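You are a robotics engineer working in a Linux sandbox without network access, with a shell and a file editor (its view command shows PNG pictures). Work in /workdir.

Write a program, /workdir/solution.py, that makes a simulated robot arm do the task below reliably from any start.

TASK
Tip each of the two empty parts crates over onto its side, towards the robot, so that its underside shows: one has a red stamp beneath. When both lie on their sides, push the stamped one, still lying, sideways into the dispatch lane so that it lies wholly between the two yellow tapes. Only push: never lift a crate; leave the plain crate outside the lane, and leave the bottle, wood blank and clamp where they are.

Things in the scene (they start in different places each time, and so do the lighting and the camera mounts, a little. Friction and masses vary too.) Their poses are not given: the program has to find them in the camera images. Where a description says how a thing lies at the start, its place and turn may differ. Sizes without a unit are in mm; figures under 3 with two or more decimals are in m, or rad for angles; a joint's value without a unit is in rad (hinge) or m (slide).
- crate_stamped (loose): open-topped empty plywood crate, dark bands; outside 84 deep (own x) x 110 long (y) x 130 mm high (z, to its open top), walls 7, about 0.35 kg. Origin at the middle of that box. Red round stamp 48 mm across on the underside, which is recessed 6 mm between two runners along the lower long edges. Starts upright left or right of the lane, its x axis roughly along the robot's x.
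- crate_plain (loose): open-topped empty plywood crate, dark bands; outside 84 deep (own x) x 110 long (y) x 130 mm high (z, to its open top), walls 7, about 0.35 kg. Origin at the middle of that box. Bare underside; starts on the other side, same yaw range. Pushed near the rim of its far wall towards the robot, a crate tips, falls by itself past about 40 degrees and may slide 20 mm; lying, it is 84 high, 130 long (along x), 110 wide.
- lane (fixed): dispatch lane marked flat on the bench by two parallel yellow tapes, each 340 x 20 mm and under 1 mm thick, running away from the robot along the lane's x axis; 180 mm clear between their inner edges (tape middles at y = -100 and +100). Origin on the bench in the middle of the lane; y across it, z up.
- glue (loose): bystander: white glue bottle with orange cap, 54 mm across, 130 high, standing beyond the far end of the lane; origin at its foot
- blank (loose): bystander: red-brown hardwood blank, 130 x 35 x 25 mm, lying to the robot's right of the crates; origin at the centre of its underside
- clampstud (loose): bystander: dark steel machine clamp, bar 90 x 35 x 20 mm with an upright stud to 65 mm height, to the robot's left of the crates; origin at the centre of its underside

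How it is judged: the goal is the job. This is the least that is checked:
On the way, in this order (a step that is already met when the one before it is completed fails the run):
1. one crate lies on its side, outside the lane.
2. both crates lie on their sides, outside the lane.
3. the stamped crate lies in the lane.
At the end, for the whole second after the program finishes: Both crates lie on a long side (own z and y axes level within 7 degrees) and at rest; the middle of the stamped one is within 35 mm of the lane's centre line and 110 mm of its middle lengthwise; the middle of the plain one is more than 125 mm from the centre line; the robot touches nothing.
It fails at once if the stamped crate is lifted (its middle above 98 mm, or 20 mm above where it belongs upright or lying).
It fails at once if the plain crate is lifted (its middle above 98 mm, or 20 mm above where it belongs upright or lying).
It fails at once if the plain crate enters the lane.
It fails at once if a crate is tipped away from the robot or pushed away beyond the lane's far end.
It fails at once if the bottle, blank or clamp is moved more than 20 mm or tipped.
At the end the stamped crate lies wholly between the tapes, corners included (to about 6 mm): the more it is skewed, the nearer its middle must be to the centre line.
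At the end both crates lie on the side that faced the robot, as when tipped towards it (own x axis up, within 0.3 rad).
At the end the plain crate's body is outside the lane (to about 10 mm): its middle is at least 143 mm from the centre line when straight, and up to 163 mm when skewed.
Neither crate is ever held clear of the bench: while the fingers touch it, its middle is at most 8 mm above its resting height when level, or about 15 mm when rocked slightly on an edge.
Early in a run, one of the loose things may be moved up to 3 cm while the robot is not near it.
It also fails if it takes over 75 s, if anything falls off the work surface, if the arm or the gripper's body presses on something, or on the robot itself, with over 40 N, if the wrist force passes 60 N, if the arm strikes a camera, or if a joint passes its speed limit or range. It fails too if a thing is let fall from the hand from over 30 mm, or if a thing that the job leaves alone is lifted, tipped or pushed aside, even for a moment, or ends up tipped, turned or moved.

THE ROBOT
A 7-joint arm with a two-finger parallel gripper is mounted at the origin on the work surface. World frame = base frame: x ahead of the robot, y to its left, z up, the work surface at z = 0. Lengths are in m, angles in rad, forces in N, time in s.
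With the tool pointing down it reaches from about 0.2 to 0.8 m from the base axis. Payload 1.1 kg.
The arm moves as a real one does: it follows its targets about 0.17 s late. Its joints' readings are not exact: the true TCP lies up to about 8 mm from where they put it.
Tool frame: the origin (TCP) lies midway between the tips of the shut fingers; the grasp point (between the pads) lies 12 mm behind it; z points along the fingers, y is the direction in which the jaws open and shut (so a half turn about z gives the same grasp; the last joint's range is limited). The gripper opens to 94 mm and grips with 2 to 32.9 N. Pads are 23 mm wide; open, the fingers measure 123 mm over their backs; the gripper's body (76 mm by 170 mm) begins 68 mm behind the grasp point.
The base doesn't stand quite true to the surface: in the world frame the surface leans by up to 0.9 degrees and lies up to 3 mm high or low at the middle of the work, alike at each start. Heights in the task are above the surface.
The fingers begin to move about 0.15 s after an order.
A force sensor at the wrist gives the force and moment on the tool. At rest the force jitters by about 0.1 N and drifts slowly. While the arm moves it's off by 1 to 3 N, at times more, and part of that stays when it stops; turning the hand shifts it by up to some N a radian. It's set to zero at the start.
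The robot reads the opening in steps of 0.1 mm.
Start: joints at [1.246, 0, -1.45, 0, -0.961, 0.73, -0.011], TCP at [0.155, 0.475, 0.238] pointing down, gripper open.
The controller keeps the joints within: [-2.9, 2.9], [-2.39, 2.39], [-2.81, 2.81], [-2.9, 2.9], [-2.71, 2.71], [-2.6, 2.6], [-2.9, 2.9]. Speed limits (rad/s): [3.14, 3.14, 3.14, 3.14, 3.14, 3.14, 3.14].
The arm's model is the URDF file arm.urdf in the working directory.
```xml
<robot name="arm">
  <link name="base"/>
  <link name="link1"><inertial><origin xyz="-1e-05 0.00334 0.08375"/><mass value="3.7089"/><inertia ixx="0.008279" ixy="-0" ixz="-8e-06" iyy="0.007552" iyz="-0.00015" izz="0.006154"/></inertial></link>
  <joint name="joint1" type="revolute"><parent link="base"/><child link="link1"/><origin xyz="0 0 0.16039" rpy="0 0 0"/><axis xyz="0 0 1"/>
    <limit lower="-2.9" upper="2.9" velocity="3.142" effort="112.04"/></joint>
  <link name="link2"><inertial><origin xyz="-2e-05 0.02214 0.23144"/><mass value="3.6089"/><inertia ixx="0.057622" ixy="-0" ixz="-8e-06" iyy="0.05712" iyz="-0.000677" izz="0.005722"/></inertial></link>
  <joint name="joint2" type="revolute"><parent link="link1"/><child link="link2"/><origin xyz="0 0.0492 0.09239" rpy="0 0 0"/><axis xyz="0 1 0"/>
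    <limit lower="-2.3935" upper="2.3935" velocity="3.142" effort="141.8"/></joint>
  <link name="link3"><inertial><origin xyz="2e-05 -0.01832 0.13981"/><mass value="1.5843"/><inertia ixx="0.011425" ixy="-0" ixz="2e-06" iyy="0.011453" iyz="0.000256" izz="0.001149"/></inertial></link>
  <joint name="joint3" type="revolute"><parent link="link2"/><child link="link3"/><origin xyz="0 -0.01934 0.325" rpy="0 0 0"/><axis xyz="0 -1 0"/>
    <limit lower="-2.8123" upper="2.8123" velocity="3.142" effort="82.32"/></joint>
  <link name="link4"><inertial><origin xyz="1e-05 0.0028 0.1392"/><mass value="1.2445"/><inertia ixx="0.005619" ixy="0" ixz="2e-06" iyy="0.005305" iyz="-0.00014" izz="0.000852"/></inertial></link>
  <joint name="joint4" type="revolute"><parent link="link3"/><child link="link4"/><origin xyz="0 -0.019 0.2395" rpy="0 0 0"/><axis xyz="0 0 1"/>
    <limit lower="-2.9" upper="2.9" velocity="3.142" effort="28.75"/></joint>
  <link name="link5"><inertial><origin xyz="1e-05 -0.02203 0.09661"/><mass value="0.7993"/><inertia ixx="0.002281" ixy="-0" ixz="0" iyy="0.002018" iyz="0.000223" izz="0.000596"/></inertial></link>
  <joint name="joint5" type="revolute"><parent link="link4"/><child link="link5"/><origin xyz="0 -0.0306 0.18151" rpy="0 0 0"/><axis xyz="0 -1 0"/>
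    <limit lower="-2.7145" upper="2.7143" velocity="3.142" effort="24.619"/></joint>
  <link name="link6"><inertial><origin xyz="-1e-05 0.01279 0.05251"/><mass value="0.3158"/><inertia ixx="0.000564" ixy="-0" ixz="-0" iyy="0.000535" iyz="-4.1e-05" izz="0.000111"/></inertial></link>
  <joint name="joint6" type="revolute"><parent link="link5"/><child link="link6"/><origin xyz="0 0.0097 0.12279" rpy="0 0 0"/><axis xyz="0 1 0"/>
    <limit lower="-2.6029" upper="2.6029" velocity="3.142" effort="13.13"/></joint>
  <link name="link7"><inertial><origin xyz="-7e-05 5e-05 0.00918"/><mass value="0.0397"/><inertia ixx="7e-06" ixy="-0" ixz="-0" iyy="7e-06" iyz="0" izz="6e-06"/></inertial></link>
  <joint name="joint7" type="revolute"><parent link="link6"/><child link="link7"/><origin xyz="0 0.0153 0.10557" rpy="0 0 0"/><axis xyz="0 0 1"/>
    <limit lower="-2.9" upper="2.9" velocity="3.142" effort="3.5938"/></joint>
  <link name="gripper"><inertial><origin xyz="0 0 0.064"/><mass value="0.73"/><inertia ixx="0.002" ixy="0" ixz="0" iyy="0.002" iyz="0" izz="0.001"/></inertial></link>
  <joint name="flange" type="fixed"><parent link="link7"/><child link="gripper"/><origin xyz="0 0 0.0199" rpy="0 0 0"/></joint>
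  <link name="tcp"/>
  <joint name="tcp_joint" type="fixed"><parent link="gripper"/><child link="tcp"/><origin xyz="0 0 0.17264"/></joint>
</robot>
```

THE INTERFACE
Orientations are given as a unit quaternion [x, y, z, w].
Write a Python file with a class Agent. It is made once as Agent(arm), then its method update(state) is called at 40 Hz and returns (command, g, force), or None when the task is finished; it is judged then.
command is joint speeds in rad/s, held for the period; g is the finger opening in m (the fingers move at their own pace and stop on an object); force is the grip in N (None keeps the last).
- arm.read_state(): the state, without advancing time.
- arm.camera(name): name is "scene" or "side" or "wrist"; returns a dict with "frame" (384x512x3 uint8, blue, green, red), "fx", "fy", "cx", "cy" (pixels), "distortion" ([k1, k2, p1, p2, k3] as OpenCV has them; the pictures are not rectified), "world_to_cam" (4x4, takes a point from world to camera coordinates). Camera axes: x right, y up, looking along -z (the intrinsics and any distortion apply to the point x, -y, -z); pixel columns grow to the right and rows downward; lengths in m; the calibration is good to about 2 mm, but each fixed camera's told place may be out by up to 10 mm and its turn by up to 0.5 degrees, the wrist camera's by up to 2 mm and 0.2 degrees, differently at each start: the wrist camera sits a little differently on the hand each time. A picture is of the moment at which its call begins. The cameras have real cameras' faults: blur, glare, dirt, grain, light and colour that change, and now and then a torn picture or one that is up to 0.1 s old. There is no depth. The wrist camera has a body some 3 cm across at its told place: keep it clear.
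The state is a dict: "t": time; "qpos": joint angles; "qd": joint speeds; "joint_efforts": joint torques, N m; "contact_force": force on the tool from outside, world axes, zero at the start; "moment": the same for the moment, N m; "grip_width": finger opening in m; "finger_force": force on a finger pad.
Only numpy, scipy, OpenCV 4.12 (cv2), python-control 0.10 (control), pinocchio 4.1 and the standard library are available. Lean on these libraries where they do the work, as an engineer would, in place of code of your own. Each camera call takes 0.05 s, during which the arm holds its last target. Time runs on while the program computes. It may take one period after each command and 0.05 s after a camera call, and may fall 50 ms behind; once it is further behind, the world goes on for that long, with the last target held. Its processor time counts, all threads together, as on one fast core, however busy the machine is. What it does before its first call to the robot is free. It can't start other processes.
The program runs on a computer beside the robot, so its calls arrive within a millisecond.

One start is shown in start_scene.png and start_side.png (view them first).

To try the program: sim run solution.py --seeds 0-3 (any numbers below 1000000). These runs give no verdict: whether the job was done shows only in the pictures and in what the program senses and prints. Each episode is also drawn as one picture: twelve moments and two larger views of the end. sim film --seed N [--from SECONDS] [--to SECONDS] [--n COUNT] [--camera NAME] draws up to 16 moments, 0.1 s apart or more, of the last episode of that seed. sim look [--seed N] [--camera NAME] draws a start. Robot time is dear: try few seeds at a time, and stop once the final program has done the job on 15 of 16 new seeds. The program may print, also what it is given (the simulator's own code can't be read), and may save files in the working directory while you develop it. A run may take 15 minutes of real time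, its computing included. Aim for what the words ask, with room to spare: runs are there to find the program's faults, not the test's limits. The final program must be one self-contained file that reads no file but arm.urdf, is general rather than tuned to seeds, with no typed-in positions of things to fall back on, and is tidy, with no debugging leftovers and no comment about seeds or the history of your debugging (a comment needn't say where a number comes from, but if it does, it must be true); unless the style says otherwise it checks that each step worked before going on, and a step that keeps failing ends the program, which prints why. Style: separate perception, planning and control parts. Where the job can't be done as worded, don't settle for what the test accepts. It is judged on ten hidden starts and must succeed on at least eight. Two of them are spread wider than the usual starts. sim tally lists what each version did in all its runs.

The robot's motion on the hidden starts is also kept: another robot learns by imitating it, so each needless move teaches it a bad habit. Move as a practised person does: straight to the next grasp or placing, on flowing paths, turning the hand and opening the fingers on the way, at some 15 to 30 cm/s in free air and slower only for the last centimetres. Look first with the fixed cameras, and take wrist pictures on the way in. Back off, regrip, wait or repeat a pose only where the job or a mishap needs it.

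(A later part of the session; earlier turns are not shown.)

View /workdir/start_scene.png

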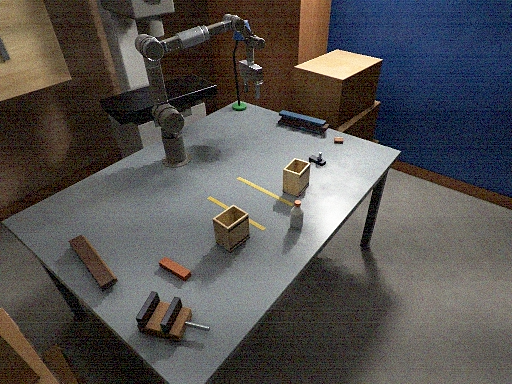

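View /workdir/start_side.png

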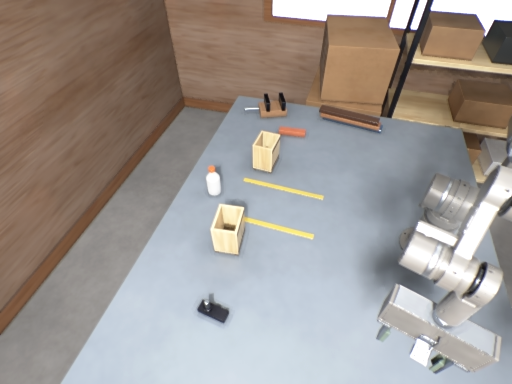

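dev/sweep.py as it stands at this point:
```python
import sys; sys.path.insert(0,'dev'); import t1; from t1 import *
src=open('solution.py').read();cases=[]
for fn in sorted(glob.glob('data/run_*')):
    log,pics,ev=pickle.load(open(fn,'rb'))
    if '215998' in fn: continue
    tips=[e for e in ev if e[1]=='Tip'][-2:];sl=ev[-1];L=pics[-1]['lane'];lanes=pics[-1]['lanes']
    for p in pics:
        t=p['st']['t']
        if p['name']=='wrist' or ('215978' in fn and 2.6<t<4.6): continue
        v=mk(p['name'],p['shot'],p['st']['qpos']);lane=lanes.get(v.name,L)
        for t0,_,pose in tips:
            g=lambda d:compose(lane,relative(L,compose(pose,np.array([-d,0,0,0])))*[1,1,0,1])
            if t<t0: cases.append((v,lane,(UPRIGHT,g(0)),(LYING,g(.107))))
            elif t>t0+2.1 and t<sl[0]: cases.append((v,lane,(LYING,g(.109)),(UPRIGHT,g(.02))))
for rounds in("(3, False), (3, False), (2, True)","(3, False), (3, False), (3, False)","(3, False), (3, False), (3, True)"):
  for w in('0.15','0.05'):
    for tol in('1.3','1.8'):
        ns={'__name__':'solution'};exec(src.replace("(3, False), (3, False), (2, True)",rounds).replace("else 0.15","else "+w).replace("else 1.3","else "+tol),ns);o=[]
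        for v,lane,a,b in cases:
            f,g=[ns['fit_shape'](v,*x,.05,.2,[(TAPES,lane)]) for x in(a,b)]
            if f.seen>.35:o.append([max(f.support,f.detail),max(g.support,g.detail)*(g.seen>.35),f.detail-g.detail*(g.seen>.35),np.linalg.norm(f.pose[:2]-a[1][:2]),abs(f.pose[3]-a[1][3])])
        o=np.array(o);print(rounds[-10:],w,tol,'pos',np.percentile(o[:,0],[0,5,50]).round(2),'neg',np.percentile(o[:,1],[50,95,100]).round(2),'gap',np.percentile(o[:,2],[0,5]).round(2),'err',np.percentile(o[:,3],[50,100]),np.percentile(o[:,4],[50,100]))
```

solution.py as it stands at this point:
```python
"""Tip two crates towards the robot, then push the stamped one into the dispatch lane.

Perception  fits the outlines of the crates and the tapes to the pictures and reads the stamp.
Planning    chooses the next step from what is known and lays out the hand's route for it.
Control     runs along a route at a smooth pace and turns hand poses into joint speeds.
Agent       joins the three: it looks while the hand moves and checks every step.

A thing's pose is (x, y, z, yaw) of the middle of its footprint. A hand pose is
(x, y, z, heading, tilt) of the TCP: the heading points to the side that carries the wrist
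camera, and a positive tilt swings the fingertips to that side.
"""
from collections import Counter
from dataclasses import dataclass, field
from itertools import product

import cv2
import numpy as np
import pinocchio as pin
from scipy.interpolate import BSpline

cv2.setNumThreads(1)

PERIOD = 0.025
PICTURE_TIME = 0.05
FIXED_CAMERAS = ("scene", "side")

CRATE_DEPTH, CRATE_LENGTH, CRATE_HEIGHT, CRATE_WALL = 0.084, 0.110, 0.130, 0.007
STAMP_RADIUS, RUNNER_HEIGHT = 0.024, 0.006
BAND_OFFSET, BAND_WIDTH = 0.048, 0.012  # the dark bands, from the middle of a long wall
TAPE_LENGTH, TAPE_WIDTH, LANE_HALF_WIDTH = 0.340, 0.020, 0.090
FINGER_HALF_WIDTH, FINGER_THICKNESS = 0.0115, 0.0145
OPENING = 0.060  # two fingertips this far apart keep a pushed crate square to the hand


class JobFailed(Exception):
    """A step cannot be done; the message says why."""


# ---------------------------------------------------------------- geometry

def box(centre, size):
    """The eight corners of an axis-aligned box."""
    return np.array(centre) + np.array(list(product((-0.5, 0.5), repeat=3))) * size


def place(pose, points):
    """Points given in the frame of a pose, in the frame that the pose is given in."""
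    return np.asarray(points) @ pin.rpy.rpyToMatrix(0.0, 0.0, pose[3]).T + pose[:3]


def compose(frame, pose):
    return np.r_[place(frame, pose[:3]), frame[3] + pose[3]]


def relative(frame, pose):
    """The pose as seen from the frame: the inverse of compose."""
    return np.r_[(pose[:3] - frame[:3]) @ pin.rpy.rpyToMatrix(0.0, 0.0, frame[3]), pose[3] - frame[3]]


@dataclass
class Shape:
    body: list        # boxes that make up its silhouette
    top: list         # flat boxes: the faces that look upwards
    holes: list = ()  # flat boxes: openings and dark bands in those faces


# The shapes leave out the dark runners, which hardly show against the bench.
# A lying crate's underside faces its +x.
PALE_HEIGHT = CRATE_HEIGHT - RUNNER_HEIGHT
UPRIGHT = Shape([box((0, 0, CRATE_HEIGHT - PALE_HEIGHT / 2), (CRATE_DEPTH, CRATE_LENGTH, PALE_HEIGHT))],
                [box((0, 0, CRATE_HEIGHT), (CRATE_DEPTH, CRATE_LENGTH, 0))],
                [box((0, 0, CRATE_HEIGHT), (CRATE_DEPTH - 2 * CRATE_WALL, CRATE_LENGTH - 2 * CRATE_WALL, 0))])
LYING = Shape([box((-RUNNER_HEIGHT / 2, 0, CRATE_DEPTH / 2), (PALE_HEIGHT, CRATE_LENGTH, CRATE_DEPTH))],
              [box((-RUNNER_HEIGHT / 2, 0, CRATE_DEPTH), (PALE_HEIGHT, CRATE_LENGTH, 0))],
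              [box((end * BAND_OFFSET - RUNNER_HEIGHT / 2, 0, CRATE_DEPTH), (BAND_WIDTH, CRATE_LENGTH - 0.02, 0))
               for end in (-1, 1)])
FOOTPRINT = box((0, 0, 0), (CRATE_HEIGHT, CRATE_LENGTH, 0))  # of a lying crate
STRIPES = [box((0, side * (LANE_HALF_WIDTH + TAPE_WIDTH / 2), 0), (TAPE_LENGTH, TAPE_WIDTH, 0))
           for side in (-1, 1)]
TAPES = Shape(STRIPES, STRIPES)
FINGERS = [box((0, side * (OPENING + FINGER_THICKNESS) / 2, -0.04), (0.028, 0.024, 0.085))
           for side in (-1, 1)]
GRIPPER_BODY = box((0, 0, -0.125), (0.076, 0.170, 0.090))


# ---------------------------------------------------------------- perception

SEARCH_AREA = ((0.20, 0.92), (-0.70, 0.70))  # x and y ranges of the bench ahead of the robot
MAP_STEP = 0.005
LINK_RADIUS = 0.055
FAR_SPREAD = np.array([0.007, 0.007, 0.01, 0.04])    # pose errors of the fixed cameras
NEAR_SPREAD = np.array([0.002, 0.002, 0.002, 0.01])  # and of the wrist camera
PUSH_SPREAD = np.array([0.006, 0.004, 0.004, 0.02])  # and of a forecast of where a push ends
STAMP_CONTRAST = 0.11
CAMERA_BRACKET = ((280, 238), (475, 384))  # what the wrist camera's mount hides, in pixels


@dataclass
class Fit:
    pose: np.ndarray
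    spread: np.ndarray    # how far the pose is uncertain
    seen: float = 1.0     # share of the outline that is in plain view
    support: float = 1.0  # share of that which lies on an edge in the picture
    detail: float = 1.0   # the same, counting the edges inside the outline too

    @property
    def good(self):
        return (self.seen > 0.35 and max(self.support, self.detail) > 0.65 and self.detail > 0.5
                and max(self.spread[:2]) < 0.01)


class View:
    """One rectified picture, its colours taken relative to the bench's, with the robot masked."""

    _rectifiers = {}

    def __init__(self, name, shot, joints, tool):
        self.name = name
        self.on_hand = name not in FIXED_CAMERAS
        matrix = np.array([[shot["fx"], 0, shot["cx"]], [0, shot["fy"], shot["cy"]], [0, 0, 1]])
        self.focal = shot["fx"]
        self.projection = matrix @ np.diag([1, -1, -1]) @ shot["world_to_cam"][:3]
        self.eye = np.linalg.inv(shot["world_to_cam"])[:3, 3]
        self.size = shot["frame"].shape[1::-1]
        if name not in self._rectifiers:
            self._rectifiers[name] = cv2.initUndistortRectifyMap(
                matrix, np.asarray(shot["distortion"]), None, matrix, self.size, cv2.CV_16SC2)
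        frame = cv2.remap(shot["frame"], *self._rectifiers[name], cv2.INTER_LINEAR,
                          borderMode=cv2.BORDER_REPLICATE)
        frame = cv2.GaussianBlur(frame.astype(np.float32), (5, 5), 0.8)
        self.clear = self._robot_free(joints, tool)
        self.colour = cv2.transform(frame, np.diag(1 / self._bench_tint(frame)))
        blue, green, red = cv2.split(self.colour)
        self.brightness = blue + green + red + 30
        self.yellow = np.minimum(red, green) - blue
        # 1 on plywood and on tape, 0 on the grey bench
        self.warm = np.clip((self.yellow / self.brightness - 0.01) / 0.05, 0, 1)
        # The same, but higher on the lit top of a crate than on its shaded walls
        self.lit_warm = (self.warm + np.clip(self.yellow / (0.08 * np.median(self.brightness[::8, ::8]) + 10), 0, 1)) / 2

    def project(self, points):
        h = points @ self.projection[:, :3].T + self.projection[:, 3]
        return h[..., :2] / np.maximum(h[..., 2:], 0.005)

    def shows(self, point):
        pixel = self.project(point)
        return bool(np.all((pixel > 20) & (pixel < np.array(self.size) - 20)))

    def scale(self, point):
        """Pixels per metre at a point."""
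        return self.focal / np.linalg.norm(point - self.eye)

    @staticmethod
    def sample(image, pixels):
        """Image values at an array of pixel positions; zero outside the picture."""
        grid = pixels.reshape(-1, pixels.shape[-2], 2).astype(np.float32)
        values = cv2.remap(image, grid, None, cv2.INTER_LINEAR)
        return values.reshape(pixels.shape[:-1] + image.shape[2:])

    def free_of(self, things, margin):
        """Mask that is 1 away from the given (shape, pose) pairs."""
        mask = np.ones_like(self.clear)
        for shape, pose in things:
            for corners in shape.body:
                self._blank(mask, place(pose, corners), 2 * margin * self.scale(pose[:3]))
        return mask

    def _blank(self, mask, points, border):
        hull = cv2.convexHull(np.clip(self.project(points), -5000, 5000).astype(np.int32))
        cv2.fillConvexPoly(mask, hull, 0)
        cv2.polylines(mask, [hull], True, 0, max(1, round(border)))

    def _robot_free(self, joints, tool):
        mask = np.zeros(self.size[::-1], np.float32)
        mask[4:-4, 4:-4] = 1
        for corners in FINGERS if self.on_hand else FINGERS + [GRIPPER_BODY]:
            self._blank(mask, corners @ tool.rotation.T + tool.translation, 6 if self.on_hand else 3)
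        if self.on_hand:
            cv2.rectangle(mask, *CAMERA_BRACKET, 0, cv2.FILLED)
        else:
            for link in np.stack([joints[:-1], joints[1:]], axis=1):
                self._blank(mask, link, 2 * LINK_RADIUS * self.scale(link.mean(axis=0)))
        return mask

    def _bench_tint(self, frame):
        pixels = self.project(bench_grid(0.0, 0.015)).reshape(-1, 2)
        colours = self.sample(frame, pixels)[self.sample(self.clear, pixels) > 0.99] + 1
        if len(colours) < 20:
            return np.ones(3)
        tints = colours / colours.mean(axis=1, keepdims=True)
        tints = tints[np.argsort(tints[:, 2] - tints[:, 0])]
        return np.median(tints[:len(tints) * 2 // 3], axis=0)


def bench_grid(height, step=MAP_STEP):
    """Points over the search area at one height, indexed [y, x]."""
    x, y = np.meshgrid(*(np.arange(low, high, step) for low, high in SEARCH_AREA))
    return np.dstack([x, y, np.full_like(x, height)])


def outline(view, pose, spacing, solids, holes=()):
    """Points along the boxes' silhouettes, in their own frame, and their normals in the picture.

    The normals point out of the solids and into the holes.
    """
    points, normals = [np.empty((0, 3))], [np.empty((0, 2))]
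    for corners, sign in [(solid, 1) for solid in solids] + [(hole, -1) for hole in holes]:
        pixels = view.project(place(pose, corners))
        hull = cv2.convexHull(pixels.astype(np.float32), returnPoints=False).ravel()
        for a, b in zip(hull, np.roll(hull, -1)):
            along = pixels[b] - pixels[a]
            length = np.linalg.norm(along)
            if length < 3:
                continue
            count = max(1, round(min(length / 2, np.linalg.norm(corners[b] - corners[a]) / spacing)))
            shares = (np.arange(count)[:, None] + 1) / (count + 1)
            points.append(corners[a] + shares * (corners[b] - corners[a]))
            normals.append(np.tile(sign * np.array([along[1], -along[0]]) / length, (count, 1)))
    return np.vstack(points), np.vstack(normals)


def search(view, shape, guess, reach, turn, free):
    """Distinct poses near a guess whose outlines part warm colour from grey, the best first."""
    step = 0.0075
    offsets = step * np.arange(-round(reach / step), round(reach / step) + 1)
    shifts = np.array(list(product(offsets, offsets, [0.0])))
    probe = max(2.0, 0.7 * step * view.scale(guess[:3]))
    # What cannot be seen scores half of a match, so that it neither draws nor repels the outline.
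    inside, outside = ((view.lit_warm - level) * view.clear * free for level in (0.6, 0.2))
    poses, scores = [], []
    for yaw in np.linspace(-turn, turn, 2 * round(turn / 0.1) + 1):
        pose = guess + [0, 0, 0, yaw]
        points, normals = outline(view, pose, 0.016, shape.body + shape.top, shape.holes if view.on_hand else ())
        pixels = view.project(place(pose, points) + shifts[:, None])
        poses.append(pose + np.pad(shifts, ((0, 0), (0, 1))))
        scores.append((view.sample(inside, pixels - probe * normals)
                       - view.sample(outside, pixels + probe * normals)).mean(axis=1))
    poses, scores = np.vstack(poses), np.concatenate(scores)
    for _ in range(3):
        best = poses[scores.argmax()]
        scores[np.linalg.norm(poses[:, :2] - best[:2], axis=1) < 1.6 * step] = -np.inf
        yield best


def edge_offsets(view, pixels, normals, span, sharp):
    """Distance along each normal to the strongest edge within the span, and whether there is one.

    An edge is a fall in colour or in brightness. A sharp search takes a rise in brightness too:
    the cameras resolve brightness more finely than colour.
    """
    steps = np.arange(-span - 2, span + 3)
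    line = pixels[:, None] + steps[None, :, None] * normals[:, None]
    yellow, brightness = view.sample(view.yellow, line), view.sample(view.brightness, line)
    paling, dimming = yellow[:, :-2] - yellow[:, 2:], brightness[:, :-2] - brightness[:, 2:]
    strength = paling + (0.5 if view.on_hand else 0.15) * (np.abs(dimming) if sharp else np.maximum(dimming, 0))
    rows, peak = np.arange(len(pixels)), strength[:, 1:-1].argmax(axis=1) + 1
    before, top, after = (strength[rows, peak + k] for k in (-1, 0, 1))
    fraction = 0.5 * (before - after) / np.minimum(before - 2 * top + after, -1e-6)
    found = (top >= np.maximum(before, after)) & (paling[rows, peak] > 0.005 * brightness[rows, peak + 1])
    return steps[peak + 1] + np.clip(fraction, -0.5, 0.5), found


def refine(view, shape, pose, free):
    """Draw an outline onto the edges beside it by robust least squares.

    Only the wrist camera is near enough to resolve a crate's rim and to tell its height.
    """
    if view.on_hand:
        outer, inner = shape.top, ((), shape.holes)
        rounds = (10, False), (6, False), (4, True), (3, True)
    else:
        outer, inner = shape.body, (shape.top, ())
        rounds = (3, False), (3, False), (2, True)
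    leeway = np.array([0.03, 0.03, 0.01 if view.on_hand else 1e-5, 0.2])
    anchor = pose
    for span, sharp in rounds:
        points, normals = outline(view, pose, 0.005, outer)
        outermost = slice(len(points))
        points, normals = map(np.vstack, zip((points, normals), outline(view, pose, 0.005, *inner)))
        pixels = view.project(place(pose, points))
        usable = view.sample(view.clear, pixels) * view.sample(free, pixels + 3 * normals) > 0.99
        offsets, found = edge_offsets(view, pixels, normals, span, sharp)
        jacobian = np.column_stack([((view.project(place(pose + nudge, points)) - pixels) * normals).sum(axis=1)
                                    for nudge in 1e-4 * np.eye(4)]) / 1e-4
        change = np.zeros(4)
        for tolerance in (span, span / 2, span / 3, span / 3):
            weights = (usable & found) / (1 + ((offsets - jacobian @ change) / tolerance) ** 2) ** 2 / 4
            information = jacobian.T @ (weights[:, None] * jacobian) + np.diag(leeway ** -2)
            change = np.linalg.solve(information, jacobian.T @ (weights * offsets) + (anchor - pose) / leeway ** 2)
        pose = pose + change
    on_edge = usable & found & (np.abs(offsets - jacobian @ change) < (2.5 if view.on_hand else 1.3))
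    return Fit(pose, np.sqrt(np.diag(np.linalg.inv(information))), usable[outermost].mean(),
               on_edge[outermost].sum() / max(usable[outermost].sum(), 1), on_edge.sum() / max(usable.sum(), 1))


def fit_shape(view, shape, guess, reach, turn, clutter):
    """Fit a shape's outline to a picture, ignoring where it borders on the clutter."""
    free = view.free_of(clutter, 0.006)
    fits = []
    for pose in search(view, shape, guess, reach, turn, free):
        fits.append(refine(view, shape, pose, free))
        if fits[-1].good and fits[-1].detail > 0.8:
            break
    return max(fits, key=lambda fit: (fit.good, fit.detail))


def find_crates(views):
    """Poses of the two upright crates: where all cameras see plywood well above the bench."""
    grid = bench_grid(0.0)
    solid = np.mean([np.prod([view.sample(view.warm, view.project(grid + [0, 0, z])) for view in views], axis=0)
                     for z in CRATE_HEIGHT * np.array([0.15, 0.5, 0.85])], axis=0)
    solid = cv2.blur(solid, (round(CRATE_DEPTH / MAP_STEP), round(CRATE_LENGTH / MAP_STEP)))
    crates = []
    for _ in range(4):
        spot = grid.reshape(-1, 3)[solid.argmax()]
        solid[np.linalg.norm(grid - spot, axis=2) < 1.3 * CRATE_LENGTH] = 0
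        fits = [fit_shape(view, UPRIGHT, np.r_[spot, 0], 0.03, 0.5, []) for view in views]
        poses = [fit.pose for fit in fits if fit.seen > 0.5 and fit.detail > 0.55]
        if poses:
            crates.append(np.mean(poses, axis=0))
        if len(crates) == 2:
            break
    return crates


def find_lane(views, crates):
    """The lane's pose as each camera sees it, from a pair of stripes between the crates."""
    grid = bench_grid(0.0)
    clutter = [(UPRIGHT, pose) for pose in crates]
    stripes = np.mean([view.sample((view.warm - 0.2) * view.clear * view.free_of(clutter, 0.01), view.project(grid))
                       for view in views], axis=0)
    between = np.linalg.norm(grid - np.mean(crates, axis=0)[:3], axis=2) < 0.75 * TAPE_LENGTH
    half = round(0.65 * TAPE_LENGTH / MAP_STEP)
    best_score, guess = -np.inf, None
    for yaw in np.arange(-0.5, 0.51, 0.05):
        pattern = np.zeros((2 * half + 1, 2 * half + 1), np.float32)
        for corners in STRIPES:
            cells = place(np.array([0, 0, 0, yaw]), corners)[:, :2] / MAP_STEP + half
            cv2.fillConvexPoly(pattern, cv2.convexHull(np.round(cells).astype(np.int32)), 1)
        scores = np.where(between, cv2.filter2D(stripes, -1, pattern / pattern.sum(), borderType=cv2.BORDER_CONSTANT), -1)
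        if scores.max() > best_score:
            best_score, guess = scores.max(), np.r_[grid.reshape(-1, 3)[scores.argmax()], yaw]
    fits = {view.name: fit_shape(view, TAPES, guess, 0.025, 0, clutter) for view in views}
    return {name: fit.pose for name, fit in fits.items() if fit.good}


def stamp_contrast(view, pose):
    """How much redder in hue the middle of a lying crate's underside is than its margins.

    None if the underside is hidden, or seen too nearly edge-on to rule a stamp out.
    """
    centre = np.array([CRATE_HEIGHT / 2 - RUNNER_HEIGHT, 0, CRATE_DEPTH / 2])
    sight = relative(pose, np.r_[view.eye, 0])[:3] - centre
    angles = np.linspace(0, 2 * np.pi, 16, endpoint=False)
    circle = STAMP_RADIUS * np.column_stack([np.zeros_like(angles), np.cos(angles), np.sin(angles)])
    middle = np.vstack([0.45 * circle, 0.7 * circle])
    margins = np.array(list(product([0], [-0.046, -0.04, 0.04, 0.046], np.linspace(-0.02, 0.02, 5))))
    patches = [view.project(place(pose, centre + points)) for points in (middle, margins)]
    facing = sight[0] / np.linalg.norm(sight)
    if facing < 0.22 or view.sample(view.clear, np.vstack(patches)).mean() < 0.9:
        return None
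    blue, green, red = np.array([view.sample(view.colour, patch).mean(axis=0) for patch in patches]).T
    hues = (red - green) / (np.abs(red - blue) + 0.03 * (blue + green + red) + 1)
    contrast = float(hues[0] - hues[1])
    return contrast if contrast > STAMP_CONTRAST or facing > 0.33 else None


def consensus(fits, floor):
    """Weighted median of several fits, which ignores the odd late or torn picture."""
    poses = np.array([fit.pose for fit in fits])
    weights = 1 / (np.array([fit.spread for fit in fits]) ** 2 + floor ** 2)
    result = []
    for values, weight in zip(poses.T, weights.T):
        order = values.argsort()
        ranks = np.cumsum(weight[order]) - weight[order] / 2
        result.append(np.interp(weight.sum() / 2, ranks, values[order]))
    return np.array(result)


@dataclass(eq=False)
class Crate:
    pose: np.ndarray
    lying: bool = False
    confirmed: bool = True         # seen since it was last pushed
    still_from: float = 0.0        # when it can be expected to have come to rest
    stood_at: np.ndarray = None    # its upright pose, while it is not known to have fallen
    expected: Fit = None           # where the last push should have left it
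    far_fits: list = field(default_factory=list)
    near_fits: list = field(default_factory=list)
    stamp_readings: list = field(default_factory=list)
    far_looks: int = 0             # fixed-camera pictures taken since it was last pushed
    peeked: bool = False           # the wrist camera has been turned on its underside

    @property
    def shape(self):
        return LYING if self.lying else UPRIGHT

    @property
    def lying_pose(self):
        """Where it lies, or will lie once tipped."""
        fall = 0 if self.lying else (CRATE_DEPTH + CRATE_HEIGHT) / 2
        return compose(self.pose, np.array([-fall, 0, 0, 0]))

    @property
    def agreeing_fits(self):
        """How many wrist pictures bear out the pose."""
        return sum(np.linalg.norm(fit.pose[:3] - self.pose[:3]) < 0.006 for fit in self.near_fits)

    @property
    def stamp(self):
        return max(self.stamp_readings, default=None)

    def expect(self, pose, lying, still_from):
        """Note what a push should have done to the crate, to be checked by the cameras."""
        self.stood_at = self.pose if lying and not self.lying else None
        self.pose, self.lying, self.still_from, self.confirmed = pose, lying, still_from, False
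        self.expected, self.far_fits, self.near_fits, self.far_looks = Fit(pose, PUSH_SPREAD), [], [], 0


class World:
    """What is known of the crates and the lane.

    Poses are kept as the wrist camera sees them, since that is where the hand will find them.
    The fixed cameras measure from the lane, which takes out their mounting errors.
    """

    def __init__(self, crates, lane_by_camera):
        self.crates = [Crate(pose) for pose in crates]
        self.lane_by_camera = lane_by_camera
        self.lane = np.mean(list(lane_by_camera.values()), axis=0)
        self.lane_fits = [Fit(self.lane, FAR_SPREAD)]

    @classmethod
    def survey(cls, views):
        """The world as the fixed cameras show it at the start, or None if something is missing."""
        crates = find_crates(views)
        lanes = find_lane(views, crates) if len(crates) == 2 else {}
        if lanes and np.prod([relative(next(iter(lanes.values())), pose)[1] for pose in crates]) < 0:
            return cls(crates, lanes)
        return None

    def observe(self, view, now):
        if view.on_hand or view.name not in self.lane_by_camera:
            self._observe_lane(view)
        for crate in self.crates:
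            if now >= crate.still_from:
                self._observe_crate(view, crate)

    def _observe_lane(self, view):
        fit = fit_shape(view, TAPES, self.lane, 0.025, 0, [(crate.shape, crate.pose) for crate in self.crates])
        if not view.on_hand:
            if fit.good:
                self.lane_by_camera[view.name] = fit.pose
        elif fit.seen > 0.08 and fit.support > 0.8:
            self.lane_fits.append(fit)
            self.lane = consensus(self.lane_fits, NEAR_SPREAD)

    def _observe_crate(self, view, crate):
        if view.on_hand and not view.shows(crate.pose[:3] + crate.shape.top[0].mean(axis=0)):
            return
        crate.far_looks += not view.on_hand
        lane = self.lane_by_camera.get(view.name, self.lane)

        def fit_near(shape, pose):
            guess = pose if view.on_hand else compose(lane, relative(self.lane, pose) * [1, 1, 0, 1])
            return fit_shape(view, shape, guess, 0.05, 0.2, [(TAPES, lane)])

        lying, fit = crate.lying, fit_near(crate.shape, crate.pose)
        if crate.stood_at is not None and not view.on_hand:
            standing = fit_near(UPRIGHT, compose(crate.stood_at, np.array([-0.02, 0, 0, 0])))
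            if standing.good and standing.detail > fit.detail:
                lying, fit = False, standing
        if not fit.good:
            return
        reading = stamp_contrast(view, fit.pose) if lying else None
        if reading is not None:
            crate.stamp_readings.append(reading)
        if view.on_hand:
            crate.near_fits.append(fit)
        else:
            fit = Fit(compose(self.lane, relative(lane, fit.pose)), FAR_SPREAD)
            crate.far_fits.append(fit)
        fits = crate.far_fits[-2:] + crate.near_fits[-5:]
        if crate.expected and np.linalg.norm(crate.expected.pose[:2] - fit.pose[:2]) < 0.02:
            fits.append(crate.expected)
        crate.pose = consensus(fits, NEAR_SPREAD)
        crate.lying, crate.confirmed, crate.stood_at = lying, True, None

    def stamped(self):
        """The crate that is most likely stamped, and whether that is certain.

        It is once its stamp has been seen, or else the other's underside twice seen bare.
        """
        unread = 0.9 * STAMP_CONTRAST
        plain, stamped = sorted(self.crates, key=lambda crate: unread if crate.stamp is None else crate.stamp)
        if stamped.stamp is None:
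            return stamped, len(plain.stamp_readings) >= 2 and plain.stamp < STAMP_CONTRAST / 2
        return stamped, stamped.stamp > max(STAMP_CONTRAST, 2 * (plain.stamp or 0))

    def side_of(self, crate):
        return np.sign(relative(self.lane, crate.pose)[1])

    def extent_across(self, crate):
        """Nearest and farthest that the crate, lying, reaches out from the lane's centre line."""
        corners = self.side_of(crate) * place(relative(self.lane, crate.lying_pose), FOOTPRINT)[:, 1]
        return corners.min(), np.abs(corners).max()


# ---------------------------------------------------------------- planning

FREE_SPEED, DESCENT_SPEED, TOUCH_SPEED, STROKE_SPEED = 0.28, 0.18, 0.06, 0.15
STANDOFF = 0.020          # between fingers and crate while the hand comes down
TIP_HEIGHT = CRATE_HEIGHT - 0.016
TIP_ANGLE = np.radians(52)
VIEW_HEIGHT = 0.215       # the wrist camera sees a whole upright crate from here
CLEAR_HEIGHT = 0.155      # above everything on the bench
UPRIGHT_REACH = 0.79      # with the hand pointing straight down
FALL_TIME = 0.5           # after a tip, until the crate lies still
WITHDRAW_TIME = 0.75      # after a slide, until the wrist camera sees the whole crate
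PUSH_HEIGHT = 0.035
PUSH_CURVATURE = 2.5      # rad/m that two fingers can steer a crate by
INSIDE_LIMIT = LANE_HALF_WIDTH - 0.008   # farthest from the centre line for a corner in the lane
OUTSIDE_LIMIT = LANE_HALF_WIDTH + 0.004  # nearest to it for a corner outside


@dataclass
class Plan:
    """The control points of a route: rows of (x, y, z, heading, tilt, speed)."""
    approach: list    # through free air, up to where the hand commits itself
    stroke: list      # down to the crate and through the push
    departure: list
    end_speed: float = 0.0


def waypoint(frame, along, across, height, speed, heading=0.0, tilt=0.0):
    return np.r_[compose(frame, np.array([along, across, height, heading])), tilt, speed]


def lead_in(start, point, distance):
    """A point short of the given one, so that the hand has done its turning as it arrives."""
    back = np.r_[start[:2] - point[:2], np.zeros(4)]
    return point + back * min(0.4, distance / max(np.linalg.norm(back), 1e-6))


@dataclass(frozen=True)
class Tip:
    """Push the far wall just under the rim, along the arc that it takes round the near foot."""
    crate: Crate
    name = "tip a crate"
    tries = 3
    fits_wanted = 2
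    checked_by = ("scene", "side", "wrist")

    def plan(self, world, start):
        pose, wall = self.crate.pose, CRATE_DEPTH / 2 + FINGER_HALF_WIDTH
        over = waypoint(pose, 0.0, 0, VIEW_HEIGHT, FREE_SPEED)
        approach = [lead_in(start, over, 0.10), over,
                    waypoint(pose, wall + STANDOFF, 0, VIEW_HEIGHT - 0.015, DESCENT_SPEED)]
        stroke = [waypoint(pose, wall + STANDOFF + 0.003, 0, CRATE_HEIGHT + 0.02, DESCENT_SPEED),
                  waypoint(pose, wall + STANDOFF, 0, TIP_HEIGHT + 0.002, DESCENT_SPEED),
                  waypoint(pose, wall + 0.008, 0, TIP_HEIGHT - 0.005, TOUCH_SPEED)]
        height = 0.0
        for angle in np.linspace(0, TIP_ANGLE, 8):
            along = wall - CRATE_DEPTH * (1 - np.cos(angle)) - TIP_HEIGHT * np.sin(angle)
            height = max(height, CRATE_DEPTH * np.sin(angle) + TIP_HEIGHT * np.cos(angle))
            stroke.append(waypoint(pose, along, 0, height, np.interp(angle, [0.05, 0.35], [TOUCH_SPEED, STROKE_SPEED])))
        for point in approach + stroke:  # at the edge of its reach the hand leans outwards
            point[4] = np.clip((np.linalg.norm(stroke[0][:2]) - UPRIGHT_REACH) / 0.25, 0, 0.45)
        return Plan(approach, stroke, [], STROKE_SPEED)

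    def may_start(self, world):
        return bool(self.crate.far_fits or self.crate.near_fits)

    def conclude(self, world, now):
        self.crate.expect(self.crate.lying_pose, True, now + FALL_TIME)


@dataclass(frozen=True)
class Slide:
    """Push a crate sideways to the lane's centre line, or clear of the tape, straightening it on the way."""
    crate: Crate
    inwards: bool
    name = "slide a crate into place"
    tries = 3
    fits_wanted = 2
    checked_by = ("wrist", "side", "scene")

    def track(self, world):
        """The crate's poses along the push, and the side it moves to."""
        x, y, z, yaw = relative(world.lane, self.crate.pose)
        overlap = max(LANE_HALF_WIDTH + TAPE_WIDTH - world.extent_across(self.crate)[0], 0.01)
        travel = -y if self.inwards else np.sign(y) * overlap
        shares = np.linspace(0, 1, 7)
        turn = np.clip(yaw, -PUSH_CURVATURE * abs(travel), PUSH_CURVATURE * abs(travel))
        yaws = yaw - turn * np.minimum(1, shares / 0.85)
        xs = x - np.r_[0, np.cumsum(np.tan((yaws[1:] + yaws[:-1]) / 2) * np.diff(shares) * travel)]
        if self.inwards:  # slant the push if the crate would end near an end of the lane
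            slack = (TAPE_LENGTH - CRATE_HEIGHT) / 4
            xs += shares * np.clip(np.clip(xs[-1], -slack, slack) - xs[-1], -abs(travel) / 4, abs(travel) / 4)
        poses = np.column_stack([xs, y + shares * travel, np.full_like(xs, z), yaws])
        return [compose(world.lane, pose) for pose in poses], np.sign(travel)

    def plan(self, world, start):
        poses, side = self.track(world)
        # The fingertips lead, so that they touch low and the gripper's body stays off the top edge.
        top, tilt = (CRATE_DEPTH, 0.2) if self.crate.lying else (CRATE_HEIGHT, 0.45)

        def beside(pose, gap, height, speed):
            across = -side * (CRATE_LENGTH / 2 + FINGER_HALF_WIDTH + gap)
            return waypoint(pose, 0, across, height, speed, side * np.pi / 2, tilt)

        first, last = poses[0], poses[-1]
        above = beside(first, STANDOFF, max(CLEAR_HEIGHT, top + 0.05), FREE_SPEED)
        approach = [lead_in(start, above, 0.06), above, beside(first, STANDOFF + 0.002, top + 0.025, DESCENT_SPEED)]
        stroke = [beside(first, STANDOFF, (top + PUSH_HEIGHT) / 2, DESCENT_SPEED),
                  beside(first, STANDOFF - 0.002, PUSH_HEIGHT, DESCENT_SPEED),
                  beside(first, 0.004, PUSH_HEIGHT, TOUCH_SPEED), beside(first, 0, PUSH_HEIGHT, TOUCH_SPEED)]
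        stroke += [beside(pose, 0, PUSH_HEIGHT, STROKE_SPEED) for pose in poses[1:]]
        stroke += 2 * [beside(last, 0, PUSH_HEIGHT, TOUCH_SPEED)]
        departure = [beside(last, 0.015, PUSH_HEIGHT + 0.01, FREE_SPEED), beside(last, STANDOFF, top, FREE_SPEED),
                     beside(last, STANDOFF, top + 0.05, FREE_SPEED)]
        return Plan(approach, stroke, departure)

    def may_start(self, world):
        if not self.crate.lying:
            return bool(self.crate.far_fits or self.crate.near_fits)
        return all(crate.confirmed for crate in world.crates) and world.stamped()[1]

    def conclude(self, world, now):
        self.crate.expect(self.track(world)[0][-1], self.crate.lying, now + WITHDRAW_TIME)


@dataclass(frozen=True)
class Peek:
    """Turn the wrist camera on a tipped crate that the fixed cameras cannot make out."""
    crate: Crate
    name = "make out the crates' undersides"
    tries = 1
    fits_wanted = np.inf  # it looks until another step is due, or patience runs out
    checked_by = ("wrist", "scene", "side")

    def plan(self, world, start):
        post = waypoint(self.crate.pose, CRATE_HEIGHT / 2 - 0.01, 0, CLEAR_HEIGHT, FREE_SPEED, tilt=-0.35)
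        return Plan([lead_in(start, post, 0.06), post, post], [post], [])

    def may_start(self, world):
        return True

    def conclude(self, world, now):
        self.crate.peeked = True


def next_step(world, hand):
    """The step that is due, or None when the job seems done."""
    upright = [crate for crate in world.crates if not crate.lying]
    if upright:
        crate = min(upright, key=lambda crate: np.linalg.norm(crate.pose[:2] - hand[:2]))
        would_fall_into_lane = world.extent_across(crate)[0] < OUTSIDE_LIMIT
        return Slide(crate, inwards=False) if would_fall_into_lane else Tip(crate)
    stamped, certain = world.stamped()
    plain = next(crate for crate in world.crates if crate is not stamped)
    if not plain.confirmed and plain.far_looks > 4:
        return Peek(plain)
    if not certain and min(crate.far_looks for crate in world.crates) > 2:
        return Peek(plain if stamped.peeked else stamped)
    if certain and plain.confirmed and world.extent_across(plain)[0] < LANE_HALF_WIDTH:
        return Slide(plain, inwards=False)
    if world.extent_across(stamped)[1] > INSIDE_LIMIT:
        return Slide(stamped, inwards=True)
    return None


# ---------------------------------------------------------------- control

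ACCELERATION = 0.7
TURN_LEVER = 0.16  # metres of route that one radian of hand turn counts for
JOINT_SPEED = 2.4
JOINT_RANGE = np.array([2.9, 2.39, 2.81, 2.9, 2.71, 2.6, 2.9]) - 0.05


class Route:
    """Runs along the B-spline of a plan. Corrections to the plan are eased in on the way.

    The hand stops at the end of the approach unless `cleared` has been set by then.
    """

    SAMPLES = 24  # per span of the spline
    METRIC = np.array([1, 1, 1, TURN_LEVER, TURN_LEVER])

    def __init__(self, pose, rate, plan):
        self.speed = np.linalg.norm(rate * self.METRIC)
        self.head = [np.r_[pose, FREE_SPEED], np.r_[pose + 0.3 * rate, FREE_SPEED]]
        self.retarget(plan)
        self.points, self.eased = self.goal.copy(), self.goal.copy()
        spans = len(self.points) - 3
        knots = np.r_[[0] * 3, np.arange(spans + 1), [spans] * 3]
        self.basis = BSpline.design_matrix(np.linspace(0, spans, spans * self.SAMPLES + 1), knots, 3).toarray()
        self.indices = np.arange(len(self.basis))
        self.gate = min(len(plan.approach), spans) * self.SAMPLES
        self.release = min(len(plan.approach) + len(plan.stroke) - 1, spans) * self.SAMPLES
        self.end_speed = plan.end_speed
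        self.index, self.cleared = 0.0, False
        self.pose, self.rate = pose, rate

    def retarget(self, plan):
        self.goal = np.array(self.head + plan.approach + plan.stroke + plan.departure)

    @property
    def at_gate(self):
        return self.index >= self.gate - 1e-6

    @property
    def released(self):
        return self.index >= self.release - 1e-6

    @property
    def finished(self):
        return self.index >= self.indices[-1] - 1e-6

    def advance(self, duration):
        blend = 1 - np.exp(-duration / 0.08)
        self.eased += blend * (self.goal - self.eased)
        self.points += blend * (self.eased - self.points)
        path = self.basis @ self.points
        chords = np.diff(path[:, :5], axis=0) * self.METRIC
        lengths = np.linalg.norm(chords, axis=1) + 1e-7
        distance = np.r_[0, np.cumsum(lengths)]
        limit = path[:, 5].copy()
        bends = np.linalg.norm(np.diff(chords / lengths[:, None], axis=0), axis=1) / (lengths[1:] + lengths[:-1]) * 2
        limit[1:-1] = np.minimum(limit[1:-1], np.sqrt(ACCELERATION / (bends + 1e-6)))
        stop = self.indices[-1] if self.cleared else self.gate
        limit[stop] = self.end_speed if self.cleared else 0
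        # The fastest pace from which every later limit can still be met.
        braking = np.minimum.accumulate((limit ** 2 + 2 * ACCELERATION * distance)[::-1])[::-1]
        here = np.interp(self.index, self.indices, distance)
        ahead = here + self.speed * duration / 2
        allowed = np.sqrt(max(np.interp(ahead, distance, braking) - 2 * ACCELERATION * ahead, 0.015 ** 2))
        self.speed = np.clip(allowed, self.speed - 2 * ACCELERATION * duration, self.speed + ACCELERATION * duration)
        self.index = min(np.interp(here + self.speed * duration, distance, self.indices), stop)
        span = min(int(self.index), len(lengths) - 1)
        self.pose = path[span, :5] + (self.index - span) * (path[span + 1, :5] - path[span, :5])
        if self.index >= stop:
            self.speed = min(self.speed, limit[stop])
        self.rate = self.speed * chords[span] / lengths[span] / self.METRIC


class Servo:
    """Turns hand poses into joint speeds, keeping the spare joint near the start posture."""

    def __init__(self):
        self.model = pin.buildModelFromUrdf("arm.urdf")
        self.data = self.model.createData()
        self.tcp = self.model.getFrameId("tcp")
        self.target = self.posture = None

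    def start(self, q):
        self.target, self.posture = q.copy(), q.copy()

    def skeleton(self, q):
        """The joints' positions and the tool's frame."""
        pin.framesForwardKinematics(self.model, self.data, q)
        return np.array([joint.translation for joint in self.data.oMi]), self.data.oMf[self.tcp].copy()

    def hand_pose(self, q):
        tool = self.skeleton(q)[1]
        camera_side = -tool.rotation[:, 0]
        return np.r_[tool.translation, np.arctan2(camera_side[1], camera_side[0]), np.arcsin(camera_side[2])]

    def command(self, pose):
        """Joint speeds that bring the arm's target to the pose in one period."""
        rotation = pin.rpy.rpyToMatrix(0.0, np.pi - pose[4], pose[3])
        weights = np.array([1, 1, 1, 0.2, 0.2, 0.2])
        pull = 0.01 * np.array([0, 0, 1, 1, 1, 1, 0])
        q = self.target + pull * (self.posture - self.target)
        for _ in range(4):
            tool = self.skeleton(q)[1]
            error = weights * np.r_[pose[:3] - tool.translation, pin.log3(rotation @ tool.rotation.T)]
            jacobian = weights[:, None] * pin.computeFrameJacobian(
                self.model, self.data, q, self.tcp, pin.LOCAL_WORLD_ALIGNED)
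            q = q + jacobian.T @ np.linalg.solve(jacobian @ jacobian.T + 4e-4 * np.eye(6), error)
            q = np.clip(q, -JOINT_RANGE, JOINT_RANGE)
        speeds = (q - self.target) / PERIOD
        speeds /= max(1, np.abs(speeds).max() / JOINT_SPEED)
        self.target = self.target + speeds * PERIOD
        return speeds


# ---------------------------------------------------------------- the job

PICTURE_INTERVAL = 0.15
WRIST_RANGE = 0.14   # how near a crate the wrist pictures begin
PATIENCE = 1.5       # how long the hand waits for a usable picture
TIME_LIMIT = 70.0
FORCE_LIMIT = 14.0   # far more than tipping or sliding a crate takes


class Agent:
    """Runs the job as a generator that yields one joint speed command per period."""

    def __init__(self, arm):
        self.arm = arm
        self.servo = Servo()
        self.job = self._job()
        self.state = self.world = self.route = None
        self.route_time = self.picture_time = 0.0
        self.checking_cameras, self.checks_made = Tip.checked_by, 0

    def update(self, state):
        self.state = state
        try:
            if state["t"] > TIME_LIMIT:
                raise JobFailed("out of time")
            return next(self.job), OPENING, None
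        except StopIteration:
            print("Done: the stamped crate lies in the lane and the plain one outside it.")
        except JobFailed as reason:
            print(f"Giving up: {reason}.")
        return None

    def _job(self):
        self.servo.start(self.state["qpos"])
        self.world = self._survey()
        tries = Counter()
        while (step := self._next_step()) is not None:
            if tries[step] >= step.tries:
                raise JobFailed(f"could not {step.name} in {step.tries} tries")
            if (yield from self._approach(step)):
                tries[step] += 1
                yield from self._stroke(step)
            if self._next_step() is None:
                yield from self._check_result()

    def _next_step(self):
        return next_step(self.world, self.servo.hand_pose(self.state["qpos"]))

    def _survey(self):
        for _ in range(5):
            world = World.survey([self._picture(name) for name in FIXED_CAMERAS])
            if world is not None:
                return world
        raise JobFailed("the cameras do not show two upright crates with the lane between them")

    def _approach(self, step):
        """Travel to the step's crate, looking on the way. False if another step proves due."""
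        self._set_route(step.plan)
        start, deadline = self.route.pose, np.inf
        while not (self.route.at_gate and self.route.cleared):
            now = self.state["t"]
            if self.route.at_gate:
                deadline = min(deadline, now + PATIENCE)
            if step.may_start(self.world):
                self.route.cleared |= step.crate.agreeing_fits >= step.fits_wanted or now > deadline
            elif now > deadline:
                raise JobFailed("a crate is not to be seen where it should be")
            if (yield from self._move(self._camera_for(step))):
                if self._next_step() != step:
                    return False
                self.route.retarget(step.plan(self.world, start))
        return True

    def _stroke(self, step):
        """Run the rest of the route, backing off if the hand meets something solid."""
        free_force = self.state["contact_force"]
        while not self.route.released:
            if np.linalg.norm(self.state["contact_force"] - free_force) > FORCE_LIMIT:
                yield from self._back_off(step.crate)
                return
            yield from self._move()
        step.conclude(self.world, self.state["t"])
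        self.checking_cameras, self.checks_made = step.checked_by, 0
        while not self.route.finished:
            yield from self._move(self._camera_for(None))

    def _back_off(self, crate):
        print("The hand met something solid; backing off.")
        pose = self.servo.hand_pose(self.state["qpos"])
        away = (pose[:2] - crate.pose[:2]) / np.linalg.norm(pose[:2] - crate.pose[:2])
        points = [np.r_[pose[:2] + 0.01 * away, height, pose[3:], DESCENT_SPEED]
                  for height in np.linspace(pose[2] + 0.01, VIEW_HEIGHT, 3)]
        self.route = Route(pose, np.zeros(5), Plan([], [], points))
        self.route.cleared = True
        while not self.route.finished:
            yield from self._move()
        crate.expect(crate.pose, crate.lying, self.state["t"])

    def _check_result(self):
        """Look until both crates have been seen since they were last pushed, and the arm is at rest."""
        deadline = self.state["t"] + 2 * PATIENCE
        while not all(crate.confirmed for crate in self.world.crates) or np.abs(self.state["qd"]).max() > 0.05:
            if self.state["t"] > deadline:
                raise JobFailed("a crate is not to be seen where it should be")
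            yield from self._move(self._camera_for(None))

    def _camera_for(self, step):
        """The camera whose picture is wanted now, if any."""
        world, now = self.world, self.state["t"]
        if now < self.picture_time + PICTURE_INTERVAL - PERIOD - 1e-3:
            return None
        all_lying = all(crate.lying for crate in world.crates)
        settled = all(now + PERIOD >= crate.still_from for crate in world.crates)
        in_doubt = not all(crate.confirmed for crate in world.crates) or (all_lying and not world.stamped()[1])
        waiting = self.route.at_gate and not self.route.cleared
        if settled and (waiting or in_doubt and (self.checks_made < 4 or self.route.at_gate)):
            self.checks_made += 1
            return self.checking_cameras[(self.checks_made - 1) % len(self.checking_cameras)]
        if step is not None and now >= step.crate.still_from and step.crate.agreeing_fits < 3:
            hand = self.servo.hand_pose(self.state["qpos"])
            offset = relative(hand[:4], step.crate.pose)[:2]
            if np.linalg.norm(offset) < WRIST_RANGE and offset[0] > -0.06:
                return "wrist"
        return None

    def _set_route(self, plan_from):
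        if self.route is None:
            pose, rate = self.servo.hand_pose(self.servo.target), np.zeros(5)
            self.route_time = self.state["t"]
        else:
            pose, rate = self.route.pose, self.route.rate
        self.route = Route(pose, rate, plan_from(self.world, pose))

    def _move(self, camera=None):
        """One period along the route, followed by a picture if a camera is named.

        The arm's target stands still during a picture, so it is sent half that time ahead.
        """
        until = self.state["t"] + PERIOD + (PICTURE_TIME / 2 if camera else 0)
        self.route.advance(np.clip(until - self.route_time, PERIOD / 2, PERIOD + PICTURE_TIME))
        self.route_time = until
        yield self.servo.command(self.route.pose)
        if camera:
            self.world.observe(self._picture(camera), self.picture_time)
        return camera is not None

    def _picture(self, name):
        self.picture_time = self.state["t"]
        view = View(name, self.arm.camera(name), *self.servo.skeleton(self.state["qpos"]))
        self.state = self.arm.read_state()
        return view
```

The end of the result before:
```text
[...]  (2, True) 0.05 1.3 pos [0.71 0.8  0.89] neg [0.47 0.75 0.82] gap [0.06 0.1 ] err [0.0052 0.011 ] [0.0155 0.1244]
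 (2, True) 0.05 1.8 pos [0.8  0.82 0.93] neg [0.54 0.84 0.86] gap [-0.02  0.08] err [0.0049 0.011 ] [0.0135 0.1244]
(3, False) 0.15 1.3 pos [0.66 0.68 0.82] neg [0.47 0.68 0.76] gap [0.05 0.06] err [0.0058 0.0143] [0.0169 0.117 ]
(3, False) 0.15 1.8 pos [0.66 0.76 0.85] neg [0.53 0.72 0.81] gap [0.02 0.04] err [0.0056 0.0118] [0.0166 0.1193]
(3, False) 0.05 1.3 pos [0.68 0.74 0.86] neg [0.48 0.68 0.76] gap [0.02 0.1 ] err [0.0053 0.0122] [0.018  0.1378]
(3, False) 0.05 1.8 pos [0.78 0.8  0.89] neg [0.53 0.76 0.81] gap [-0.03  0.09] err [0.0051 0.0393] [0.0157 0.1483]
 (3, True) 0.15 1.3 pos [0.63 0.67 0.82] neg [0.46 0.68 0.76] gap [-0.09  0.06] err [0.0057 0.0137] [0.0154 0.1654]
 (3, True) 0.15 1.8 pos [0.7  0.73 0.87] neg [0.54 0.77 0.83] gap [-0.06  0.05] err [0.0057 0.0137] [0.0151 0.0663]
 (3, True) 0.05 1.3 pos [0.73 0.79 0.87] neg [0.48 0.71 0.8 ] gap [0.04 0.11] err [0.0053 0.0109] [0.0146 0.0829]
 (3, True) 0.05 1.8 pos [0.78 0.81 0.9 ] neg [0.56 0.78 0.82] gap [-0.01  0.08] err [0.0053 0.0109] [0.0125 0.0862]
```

```bash
cd /workdir; python3 - <<'E'
s=open('solution.py').read()
def rep(a,b):
    global s
    assert s.count(a)==1,a
    s=s.replace(a,b)
rep("(3, False), (3, False), (2, True)","(3, False), (3, False), (3, True)")
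rep("else 0.15","else 0.05")
rep('''            if standing.good and standing.detail > fit.detail:
                lying, fit = False, standing
''','''            if standing.good and standing.detail > fit.detail - 0.03:
                if fit.seen < 0.35 or standing.detail < fit.detail + 0.03:
                    return  # from here, standing and lying look too much alike
                lying, fit = False, standing
''')
open('solution.py','w').write(s)
E
export OMP_NUM_THREADS=1; python3 dev/bench.py; cp solution.py dev/v2.py; sed -i 's/shape.body + shape.top, shape.holes if view.on_hand else ())/shape.body + shape.top)/' solution.py;  python3 dev/bench.py | grep wrist
```

```text
('scene', 'ly') n 93 good 0.98 xy [0.0062 0.0107 0.0796] z [0. 0.] yaw [0.023  0.0667 0.1296] sup [0.62 0.69 0.81] det [0.62 0.74 0.81] stamp min 0.21 plain -0.05..0.10
('scene', 'up') n 63 good 1.00 xy [0.0057 0.0097 0.011 ] z [0. 0.] yaw [0.0118 0.0605 0.0818] sup [0.73 0.74 0.82] det [0.77 0.81 0.86]
('side', 'ly') n 33 good 0.91 xy [0.0037 0.005  0.0063] z [0. 0.] yaw [0.0062 0.0122 0.0149] sup [0.76 0.87 1.  ] det [0.56 0.73 0.85]
('side', 'up') n 42 good 1.00 xy [0.0037 0.0067 0.0068] z [0. 0.] yaw [0.0148 0.028  0.037 ] sup [0.78 0.79 0.89] det [0.66 0.72 0.83]
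('wrist', 'ly') n 96 good 0.92 xy [0.0006 0.0027 0.0191] z [0.001  0.0105] yaw [0.0008 0.0021 0.0028] sup [0.66 0.84 0.9 ] det [0.64 0.86 0.9 ] stamp min 0.31 plain -0.00..-0.00
('wrist', 'up') n 165 good 0.92 xy [0.0006 0.0015 0.0353] z [0.0005 0.0254] yaw [0.0012 0.0065 0.0183] sup [0.62 0.71 0.97] det [0.53 0.59 0.8 ]
215727_884 5.28 scene [ 0.0123 -0.0026  0.     -0.0526] sup 0.71 det 0.80 seen 0.78
215727_884 5.28 scene [ 0.0126 -0.0025  0.     -0.0145] sup 0.73 det 0.81 seen 0.79
215727_884 5.28 scene [ 0.0122 -0.0025 -0.     -0.0476] sup 0.71 det 0.80 seen 0.78
215727_884 6.36 wrist [-0.002  -0.0148  0.0003  0.0004] sup 0.67 det 0.58 seen 0.74
215727_884 9.11 scene [ 0.0125 -0.0024 -0.     -0.012 ] sup 0.67 det 0.74 seen 1.00
215727_884 9.11 scene [ 0.0125 -0.0015 -0.      0.0422] sup 0.73 det 0.76 seen 1.00
215727_884 10.41 wrist [-0.0187  0.0038  0.0006  0.0022] sup 0.97 det 0.64 seen 0.35
215978_177 5.33 wrist [ 0.0034  0.0351 -0.0023 -0.0041] sup 0.70 det 0.70 seen 0.64
215978_177 13.66 scene [-0.0745  0.028  -0.     -0.1258] sup 0.73 det 0.72 seen 0.38
time [0.0176 0.0258 0.0325]
('wrist', 'ly') n 96 good 0.92 xy [0.0006 0.0031 0.0191] z [0.0009 0.0105] yaw [0.0007 0.0021 0.0036] sup [0.66 0.84 0.9 ] det [0.64 0.86 0.9 ] stamp min 0.31 plain -0.00..-0.00
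('wrist', 'up') n 165 good 0.96 xy [0.0006 0.0014 0.0089] z [0.0005 0.0254] yaw [0.0012 0.0065 0.0189] sup [0.62 0.75 0.98] det [0.52 0.59 0.8 ]
215727_884 10.41 wrist [-0.0187  0.0037  0.0007  0.0031] sup 0.97 det 0.64 seen 0.35
215727_884 10.41 wrist [-0.0187  0.0039  0.0002  0.0036] sup 0.97 det 0.64 seen 0.35
```

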